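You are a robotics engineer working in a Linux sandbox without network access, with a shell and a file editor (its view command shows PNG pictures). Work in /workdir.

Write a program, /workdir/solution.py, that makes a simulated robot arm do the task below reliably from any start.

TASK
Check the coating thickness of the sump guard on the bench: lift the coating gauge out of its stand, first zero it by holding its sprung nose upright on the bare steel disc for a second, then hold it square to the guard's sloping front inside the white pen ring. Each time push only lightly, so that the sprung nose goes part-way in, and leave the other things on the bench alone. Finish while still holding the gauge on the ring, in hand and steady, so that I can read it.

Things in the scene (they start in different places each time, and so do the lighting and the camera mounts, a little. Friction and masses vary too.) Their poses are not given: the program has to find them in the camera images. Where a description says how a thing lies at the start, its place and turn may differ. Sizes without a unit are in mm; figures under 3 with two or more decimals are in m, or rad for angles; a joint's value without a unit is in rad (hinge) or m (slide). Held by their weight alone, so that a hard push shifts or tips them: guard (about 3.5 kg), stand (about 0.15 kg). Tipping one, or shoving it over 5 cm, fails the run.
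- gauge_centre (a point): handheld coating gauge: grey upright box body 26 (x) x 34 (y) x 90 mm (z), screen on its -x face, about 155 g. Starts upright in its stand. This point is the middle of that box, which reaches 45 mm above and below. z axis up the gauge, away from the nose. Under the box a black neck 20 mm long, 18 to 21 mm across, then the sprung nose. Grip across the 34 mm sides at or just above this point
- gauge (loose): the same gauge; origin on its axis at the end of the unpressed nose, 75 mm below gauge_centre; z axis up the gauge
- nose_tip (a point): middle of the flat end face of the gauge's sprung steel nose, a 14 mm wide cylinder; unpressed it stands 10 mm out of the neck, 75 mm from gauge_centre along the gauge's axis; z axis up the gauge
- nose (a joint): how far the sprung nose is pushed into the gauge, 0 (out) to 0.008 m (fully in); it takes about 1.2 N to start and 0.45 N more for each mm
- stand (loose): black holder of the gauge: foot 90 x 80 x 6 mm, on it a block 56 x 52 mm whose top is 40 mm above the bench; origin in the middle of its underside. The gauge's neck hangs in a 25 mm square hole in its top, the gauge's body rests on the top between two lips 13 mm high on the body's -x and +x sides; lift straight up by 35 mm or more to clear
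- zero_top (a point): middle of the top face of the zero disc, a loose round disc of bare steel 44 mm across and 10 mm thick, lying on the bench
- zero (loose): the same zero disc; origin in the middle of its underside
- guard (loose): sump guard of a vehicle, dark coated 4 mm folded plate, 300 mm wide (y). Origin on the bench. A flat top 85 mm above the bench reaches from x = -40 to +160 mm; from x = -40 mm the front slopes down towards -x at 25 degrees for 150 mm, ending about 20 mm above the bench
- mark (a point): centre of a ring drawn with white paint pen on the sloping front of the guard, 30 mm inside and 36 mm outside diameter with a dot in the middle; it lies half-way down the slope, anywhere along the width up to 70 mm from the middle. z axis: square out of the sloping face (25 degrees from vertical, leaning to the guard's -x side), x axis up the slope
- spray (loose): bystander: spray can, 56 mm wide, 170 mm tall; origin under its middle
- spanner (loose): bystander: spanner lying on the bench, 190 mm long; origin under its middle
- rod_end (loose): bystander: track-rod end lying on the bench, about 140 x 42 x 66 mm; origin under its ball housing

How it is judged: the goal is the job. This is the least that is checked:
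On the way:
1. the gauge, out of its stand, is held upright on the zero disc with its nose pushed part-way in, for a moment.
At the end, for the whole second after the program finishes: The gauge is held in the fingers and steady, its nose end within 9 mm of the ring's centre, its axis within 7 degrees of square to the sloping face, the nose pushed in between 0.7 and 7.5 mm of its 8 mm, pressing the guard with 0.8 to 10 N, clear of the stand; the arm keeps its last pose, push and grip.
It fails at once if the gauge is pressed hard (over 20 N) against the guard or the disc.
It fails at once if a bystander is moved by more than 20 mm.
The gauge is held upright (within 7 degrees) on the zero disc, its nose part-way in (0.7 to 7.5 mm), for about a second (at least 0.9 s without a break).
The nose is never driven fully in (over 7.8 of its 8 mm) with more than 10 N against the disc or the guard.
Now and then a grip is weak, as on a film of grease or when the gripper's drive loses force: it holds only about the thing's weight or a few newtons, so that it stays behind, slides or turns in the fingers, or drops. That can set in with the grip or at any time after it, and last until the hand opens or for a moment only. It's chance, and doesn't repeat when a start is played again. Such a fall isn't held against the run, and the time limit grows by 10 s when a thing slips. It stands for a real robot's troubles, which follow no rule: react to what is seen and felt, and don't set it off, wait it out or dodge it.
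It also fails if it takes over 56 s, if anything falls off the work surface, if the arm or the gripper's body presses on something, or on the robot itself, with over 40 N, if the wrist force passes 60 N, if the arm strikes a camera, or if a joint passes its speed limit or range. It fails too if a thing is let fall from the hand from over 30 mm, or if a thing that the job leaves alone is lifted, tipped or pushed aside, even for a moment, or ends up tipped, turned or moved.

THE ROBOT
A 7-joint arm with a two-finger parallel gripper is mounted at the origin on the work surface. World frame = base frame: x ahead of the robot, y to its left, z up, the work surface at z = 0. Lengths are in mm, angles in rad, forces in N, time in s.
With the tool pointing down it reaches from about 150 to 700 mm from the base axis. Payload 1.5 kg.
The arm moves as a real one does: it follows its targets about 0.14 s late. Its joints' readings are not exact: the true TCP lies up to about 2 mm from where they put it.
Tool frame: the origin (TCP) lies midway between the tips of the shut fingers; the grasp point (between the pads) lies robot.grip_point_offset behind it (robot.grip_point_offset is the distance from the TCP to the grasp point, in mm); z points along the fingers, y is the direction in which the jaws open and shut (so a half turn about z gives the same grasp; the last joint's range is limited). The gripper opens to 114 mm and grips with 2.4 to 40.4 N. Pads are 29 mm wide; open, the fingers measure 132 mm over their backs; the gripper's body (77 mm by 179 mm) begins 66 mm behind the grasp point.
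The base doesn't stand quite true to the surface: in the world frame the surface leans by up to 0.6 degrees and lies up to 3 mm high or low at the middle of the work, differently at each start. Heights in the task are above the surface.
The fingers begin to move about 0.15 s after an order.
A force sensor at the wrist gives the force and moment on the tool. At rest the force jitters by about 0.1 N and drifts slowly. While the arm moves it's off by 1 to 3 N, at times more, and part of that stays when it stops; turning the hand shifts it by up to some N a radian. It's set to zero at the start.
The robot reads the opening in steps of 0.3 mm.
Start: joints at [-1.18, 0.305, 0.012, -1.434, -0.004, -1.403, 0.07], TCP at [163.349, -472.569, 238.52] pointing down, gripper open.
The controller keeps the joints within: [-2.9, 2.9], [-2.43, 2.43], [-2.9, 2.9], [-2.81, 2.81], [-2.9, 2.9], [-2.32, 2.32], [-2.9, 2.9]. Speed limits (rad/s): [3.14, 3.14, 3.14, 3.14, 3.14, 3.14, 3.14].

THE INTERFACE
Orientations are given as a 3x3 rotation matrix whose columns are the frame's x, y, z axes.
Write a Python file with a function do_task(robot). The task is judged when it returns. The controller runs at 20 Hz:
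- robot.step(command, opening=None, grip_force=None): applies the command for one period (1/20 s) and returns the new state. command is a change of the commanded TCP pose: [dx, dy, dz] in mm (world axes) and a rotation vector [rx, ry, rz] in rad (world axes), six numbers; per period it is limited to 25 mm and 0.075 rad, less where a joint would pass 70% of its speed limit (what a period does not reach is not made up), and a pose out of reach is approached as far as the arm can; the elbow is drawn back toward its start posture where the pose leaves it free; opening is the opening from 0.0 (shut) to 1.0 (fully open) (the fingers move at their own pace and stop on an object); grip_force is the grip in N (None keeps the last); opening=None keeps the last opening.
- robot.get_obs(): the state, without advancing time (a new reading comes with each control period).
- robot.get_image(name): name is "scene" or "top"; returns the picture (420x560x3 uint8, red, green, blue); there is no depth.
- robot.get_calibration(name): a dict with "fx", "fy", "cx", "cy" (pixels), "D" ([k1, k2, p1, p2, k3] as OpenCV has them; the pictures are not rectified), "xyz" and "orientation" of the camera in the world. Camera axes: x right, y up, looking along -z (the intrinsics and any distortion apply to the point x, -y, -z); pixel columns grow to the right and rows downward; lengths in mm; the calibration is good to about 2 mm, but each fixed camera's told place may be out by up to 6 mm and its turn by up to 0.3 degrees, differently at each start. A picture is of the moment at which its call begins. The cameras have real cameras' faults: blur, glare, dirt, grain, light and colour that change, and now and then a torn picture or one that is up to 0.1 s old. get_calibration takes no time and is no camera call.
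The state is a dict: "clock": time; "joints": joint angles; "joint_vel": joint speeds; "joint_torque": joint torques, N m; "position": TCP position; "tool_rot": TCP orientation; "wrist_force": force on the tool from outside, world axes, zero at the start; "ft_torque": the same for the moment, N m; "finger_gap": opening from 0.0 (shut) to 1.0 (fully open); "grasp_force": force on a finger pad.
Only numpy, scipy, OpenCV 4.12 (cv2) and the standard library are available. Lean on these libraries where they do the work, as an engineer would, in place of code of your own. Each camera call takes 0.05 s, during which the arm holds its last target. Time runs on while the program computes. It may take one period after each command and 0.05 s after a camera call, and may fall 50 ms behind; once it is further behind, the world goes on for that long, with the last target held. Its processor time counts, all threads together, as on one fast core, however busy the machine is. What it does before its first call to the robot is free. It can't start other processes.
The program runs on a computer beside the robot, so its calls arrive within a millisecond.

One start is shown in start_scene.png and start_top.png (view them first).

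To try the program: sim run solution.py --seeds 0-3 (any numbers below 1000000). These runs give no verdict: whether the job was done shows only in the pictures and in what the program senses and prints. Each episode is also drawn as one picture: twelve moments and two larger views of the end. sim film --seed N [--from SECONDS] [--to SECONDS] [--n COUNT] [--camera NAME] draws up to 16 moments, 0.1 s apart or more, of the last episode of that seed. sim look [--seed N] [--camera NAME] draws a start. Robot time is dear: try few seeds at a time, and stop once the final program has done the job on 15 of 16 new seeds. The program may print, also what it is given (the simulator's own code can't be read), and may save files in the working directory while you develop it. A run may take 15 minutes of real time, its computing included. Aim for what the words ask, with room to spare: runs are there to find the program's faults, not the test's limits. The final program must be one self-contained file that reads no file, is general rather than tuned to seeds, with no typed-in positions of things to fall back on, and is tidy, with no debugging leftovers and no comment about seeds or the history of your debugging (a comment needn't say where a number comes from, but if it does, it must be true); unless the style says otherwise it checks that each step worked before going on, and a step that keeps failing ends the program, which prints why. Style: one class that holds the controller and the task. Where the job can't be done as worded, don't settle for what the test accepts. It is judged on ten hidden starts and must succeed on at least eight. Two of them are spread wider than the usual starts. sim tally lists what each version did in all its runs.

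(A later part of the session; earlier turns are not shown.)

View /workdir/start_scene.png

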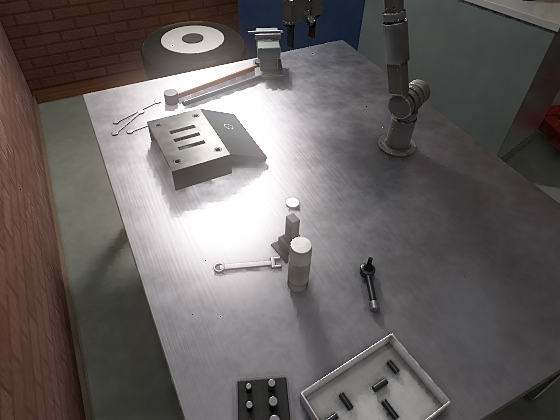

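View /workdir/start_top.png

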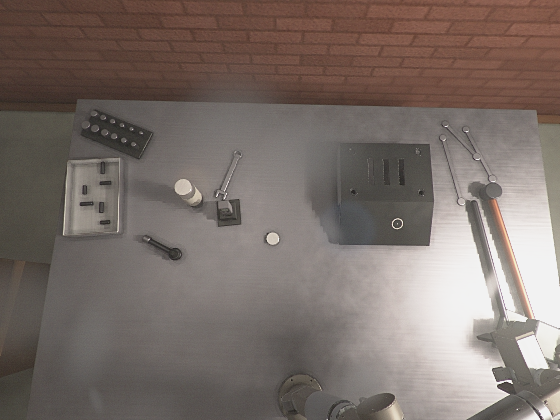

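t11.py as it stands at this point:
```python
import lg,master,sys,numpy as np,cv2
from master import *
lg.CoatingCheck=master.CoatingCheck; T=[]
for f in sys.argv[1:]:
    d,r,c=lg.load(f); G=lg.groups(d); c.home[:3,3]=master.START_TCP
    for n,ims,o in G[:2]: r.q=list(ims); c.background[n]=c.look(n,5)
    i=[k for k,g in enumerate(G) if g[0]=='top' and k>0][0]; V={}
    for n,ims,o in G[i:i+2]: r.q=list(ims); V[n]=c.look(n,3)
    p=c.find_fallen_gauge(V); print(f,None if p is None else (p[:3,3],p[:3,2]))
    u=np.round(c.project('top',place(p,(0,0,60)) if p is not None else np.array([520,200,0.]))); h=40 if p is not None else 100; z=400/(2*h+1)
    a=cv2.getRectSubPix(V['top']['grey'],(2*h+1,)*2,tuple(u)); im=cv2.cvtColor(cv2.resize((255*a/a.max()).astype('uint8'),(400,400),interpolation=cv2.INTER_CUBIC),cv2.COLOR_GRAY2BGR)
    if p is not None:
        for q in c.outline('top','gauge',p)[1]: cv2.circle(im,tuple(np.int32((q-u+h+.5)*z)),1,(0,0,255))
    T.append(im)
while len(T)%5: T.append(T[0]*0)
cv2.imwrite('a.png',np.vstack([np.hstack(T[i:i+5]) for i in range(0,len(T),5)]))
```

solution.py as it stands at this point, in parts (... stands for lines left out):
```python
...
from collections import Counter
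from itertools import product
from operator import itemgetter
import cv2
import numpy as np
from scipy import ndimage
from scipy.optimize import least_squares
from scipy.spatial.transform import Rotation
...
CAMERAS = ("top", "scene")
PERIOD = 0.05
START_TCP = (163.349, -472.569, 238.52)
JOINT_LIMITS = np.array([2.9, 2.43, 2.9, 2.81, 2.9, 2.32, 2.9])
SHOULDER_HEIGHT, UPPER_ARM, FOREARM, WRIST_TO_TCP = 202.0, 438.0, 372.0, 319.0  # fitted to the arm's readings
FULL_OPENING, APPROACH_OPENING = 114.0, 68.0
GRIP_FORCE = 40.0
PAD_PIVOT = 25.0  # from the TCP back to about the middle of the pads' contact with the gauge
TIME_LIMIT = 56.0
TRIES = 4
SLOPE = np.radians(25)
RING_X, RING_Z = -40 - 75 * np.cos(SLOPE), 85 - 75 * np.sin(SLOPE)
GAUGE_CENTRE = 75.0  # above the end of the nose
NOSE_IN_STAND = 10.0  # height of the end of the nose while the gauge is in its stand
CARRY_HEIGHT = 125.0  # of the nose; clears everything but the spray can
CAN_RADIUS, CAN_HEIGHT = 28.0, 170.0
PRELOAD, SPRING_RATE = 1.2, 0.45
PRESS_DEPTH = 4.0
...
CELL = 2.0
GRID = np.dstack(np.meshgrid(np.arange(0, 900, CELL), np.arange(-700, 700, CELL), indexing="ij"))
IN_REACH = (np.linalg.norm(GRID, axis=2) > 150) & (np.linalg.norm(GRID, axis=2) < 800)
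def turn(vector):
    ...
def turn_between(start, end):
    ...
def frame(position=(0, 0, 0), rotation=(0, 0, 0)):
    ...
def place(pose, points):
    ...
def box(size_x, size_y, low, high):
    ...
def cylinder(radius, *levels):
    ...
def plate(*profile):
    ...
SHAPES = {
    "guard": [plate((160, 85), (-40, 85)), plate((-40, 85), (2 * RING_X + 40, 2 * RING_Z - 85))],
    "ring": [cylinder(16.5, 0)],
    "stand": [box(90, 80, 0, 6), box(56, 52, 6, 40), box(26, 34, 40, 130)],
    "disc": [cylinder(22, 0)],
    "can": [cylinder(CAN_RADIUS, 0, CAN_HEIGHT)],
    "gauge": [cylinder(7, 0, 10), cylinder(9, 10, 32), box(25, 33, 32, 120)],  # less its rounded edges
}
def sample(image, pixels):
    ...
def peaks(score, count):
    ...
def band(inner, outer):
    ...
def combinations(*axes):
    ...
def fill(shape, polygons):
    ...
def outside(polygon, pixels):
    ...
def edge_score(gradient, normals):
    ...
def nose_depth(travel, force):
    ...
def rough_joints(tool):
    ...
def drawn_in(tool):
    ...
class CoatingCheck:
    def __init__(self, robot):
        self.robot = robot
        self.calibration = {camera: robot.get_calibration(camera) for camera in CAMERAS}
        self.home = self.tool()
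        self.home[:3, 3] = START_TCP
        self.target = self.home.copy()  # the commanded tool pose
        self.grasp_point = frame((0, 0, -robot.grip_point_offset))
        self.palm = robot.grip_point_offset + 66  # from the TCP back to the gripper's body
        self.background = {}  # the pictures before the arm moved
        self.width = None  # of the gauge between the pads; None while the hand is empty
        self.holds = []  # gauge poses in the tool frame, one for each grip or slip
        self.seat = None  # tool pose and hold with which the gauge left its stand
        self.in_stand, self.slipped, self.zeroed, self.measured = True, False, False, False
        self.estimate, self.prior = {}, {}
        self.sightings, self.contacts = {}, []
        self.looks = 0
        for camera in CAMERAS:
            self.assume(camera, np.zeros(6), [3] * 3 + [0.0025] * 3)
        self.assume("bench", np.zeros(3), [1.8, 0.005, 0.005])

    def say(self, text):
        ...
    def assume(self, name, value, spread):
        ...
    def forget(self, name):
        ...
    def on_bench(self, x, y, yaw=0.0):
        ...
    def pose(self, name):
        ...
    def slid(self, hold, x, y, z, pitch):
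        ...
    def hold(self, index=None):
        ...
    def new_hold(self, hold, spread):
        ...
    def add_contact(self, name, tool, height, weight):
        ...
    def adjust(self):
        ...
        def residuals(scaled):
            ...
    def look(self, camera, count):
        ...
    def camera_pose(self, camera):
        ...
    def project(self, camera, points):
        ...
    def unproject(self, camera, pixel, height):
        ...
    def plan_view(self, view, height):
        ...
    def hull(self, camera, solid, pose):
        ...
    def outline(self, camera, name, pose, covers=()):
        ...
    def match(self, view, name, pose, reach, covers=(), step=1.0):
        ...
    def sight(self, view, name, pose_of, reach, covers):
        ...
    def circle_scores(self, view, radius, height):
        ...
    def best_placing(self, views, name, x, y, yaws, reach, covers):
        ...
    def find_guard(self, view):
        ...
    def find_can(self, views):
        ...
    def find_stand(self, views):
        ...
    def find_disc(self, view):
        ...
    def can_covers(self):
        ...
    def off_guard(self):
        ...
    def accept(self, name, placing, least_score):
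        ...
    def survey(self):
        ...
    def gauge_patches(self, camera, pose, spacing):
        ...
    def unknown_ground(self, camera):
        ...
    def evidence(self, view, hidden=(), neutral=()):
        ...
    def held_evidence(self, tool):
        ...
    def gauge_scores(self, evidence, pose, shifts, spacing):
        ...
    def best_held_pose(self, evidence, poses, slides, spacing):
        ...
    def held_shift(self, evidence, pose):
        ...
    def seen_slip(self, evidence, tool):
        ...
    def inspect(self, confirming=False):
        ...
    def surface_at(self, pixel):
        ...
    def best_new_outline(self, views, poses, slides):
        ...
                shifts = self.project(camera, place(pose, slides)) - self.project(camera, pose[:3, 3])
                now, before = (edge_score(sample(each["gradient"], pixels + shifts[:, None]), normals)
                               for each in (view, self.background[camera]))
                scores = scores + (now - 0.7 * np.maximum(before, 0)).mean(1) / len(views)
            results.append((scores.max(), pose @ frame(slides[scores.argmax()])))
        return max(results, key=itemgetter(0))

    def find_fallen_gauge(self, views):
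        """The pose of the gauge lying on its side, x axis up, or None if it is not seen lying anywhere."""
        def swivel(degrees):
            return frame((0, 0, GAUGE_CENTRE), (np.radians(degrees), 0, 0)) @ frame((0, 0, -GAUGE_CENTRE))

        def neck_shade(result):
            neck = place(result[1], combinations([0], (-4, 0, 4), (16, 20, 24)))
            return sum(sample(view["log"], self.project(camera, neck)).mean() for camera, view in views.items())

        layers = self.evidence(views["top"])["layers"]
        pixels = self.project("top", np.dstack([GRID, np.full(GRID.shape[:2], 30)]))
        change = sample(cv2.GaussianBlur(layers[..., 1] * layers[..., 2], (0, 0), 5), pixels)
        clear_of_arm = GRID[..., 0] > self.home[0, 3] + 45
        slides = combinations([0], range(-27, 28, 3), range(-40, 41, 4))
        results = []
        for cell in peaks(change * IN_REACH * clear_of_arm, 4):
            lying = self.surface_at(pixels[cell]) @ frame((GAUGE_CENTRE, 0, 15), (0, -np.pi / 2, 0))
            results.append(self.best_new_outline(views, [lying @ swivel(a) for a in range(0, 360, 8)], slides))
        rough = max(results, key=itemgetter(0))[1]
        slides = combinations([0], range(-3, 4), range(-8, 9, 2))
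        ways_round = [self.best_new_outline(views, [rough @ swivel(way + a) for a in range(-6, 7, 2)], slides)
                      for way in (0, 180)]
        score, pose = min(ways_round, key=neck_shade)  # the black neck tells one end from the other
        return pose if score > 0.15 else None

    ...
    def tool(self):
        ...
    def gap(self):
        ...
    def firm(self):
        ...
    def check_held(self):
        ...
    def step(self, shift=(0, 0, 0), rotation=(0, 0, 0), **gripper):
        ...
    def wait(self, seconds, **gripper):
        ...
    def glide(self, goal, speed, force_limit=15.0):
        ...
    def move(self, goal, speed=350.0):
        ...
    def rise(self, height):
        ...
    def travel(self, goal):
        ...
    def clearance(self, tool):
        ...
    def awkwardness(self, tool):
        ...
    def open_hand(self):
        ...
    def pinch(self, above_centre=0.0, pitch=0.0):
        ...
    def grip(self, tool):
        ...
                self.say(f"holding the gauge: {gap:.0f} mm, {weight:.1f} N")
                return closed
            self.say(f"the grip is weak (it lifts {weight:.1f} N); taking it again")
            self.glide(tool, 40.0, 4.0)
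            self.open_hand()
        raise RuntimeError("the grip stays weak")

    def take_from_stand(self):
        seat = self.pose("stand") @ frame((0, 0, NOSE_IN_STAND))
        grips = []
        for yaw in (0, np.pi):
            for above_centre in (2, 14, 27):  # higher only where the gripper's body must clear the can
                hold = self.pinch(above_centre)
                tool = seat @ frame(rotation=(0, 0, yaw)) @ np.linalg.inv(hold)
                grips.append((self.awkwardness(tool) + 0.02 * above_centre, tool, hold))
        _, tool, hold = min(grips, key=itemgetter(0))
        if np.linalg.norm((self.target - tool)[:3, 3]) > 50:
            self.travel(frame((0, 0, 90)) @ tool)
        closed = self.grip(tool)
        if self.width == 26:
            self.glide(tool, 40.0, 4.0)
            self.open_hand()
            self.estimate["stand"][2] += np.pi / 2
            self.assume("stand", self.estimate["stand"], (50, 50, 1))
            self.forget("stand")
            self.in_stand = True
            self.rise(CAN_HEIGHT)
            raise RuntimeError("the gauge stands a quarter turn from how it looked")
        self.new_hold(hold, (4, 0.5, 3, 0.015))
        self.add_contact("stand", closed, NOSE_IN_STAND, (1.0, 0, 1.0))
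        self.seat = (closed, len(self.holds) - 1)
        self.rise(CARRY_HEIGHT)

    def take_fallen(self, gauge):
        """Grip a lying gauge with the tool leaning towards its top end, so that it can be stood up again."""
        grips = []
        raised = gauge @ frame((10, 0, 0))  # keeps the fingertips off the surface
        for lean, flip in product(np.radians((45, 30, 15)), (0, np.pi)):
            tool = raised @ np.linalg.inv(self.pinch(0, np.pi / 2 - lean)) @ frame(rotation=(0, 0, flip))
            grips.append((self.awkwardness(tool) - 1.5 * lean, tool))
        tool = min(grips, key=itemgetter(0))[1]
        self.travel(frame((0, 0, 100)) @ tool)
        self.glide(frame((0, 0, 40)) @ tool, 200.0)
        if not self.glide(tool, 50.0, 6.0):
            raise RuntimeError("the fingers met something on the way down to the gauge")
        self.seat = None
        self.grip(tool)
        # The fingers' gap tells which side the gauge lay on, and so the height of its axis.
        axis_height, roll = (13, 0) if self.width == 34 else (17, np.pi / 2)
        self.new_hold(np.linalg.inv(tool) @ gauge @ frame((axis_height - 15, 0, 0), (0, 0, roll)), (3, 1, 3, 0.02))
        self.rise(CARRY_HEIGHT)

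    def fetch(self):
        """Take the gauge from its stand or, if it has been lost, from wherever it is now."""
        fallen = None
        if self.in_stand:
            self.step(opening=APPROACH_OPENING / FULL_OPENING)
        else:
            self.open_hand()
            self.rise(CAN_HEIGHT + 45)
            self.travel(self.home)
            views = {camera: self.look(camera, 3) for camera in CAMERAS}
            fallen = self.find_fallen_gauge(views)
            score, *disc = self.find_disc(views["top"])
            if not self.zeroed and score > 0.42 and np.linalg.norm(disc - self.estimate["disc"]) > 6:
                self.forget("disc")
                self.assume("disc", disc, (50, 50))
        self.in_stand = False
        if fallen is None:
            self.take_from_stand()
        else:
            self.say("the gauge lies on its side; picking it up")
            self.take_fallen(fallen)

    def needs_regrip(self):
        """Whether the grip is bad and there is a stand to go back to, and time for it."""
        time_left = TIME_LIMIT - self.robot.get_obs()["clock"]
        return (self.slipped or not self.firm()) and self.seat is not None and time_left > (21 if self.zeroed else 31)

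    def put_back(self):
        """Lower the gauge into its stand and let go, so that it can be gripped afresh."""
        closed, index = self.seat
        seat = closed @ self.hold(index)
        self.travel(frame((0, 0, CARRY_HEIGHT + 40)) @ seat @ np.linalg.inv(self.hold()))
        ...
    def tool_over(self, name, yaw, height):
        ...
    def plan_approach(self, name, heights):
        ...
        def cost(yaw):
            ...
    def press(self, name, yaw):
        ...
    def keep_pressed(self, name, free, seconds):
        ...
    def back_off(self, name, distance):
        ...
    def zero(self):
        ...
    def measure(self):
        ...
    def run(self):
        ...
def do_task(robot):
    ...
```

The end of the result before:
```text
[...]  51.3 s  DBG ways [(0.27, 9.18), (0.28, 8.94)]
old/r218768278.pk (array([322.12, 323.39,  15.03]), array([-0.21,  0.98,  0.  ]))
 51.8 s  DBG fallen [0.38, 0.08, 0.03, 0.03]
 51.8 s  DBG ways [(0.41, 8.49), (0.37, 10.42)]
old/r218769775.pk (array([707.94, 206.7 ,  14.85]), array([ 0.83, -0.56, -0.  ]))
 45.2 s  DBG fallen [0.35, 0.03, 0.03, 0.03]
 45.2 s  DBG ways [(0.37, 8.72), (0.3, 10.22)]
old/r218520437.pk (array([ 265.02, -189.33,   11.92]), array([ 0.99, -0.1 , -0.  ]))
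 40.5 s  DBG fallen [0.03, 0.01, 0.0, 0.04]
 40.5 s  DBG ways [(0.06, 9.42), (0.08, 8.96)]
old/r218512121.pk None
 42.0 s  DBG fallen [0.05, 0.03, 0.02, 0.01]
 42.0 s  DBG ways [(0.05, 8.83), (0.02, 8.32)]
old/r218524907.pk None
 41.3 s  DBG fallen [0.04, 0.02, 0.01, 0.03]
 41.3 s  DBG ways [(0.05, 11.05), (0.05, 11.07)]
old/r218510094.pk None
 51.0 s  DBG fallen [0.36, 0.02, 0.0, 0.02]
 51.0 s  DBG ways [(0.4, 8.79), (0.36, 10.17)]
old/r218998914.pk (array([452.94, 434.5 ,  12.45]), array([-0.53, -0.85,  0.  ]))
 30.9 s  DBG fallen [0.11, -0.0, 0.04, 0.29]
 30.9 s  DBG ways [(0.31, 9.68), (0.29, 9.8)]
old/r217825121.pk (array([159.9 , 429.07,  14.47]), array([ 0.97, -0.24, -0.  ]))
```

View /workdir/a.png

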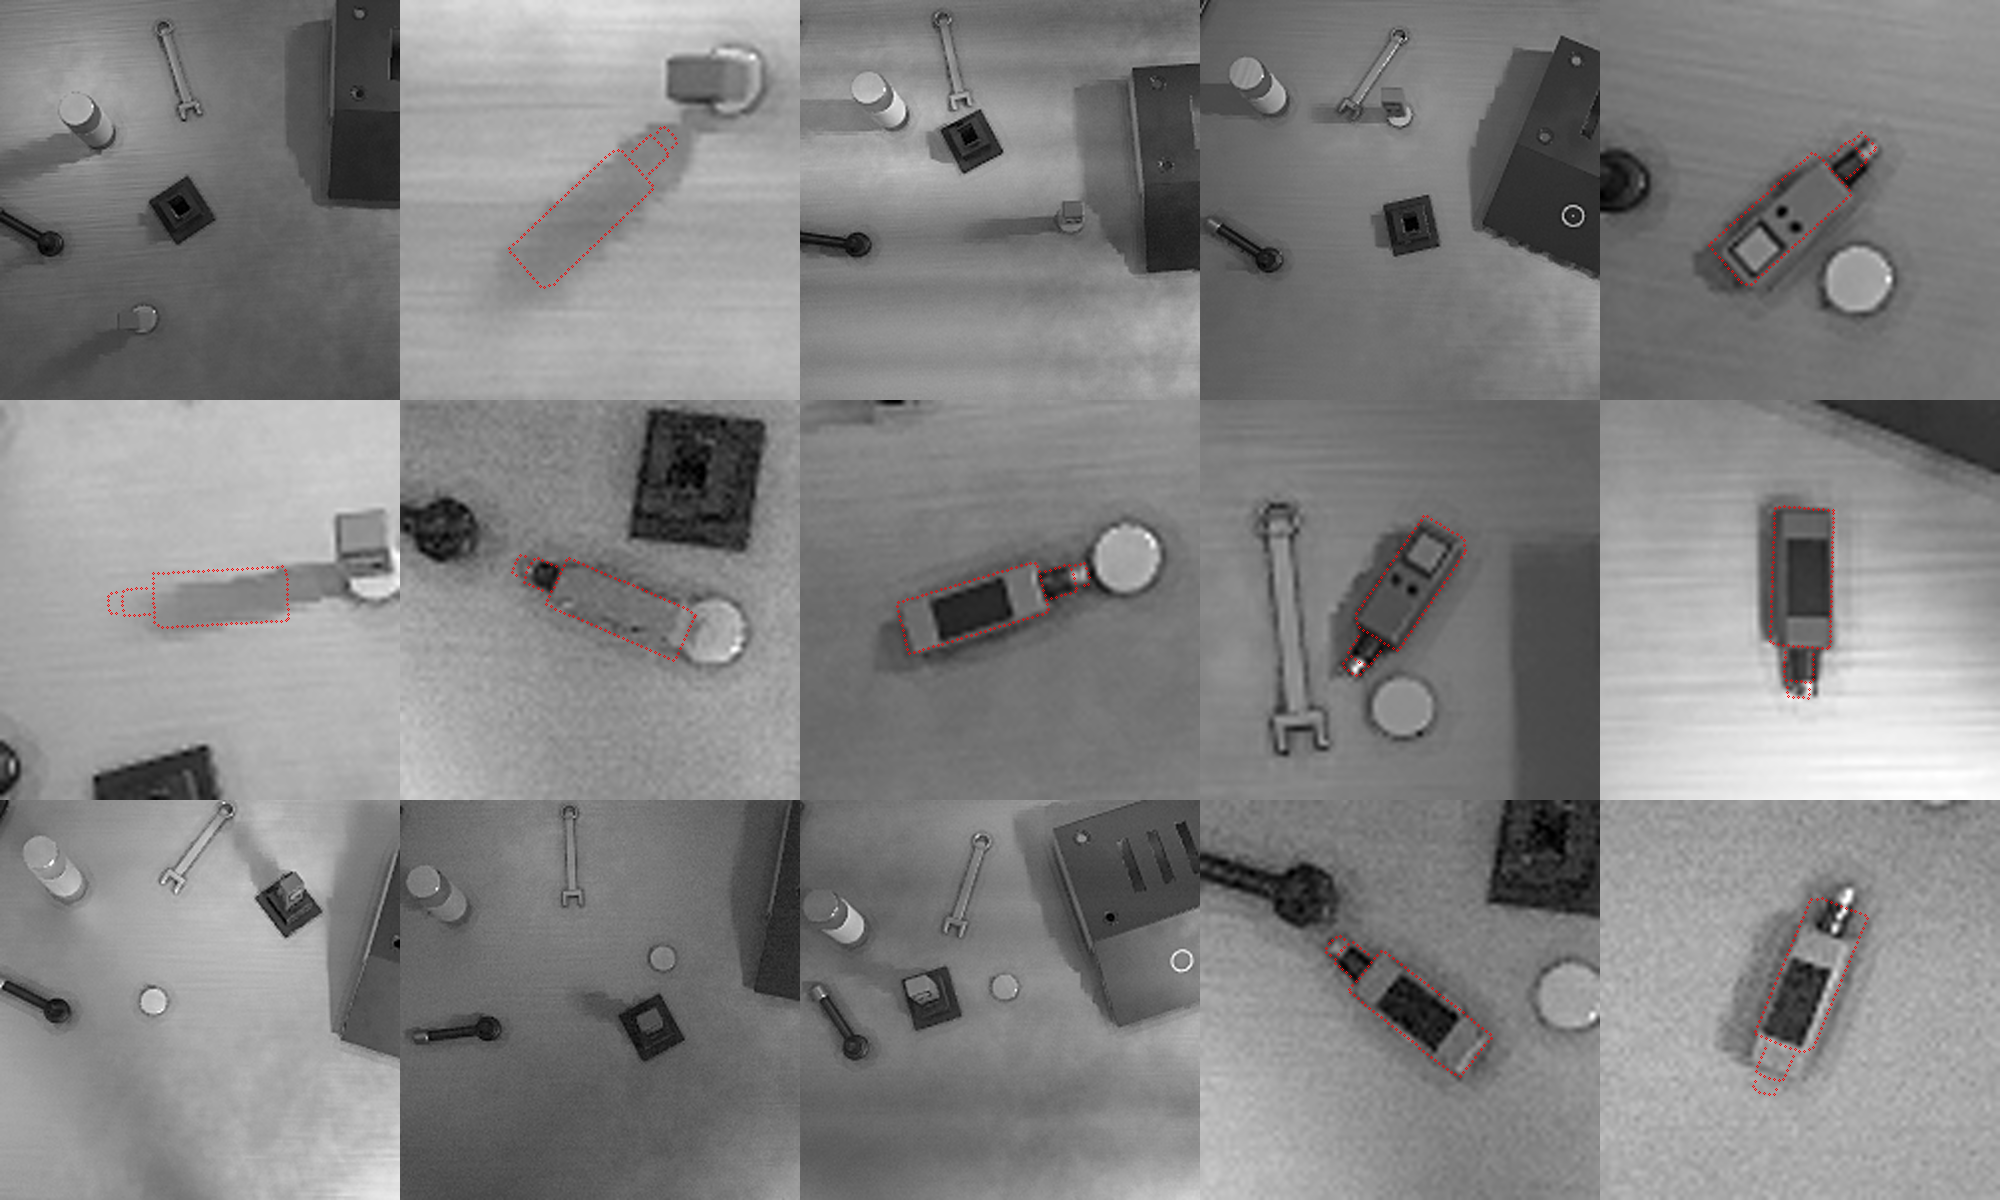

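```bash
cd /workdir; python3 - <<'E'
s=open('master.py').read()
def rep(a,b):
    global s
    assert a in s,a
    s=s.replace(a,b)
rep("slides = combinations([0], range(-3, 4), range(-8, 9, 2))","slides = combinations([0], range(-3, 4), range(-26, 27, 2))")
rep('''        """The pose of the gauge lying on its side, x axis up, or None if it is not seen lying anywhere."""''','''        """The best (score, pose) of the gauge lying on its side, x axis up."""''')
rep("def find_fallen_gauge","def find_lying_gauge")
rep('''        score, pose = min(ways_round, key=neck_shade)  # the black neck tells one end from the other
        return pose if score > 0.15 else None
''','''        return min(ways_round, key=neck_shade)  # the black neck tells one end from the other

    def find_standing_gauge(self, views):
        """The best (score, pose) of the gauge standing on the disc, as it can after a straight fall."""
        poses = [self.pose("disc") @ frame(rotation=(0, 0, yaw)) for yaw in np.radians(range(0, 180, 5))]
        return self.best_new_outline(views, poses, combinations(range(-20, 21), range(-20, 21), [0]))
''')
a=s.index("    def take_from_stand"); b=s.index("        if self.width == 26:")
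s=s[:a]+'''    def grip_upright(self, gauge):
        """Grip the gauge from above. Returns the tool pose aimed at, the one reached, and the hold aimed at."""
        grips = []
        # Above the centre only where the gripper's body must clear the can.
        for yaw, above_centre in product((0, np.pi), (2, 14, 27)):
            hold = self.pinch(above_centre)
            tool = gauge @ frame(rotation=(0, 0, yaw)) @ np.linalg.inv(hold)
            grips.append((self.awkwardness(tool) + 0.02 * above_centre, tool, hold))
        _, tool, hold = min(grips, key=itemgetter(0))
        if np.linalg.norm((self.target - tool)[:3, 3]) > 50:
            self.travel(frame((0, 0, 90)) @ tool)
        return tool, self.grip(tool), hold

    def take_from_stand(self):
        tool, closed, hold = self.grip_upright(self.pose("stand") @ frame((0, 0, NOSE_IN_STAND)))
'''+s[b:]
rep('''    def take_fallen(self, gauge):''','''    def take_standing(self, gauge):
        hold = self.grip_upright(gauge)[2]
        self.new_hold(hold @ frame(rotation=(0, 0, 0 if self.width == 34 else np.pi / 2)), (4, 0.5, 3, 0.02))
        self.rise(CARRY_HEIGHT)

    def take_lying(self, gauge):''')
rep("        self.seat = None\n        self.grip(tool)\n","        self.grip(tool)\n")
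a=s.index("    def fetch"); b=s.index("    def needs_regrip")
s=s[:a]+'''    def fetch(self):
        """Take the gauge from its stand or, if it has been lost, from wherever it is now."""
        self.seat, self.slipped = None, False
        if self.in_stand:
            self.in_stand = False
            self.step(opening=APPROACH_OPENING / FULL_OPENING)
            return self.take_from_stand()
        self.open_hand()
        self.rise(CAN_HEIGHT + 45)
        self.travel(self.home)
        views = {camera: self.look(camera, 3) for camera in CAMERAS}
        (lying_score, lying), (standing_score, standing) = self.find_lying_gauge(views), self.find_standing_gauge(views)
        self.say(f"DBG lying {lying_score:.2f} standing {standing_score:.2f}")
        if max(lying_score, standing_score) < 0.15:
            self.say("the gauge is not seen on the bench; trying the stand")
            return self.take_from_stand()
        if standing_score > lying_score:
            self.say("the gauge stands on the disc; taking it")
            return self.take_standing(standing)
        score, *disc = self.find_disc(views["top"])
        if score > 0.42 and np.linalg.norm(disc - self.estimate["disc"]) > 6:  # knocked by the fall
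            self.forget("disc")
            self.assume("disc", disc, (50, 50))
        self.say("the gauge lies on its side; picking it up")
        return self.take_lying(lying)

'''+s[b:]
open('master.py','w').write(s)
s=open('t11.py').read().replace("p=c.find_fallen_gauge(V);","a,b=c.find_lying_gauge(V),c.find_standing_gauge(V); print('%.2f %.2f'%(a[0],b[0])); p=max(a,b,key=itemgetter(0)); p=p[1] if p[0]>.15 else None;")
open('t11.py','w').write(s)
E
grep -v DBG master.py > solution.py; python3 t11.py logs/r* old/r218773142.pk old/r218768278.pk old/r218769775.pk old/r218520437.pk old/r218512121.pk old/r218524907.pk old/r218510094.pk old/r218998914.pk old/r217825121.pk | grep -v DBG
```

View /workdir/a.png

```text
0.13 0.33
logs/r219129193.pk (array([328.78, 303.93,  10.02]), array([-0., -0.,  1.]))
0.17 0.43
logs/r219132050.pk (array([339.43, 293.72,   8.01]), array([0., 0., 1.]))
0.10 0.32
logs/r219134417.pk (array([477.99,  78.04,   9.11]), array([-0.  ,  0.01,  1.  ]))
0.12 0.47
logs/r219134982.pk (array([669.93, 209.44,   9.83]), array([0., 0., 1.]))
0.23 0.07
logs/r219192923.pk (array([451.67, 306.76,  13.63]), array([-0.79,  0.62, -0.  ]))
0.21 0.51
logs/r219196460.pk (array([552.99, 146.83,   9.58]), array([-0., -0.,  1.]))
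0.38 0.16
old/r218773142.pk (array([459.44, 402.34,  12.15]), array([-0.31, -0.95,  0.01]))
0.28 0.10
old/r218768278.pk (array([322.12, 323.39,  15.03]), array([-0.21,  0.98,  0.  ]))
0.41 0.07
old/r218769775.pk (array([707.94, 206.7 ,  14.85]), array([ 0.83, -0.56, -0.  ]))
0.37 0.06
old/r218520437.pk (array([ 265.02, -189.33,   11.92]), array([ 0.99, -0.1 , -0.  ]))
0.09 0.06
old/r218512121.pk None
0.02 0.08
old/r218524907.pk None
0.05 0.07
old/r218510094.pk None
0.40 0.09
old/r218998914.pk (array([452.94, 434.5 ,  12.45]), array([-0.53, -0.85,  0.  ]))
0.30 0.08
old/r217825121.pk (array([287.74, 396.17,  14.26]), array([-0.97,  0.24,  0.  ]))
```

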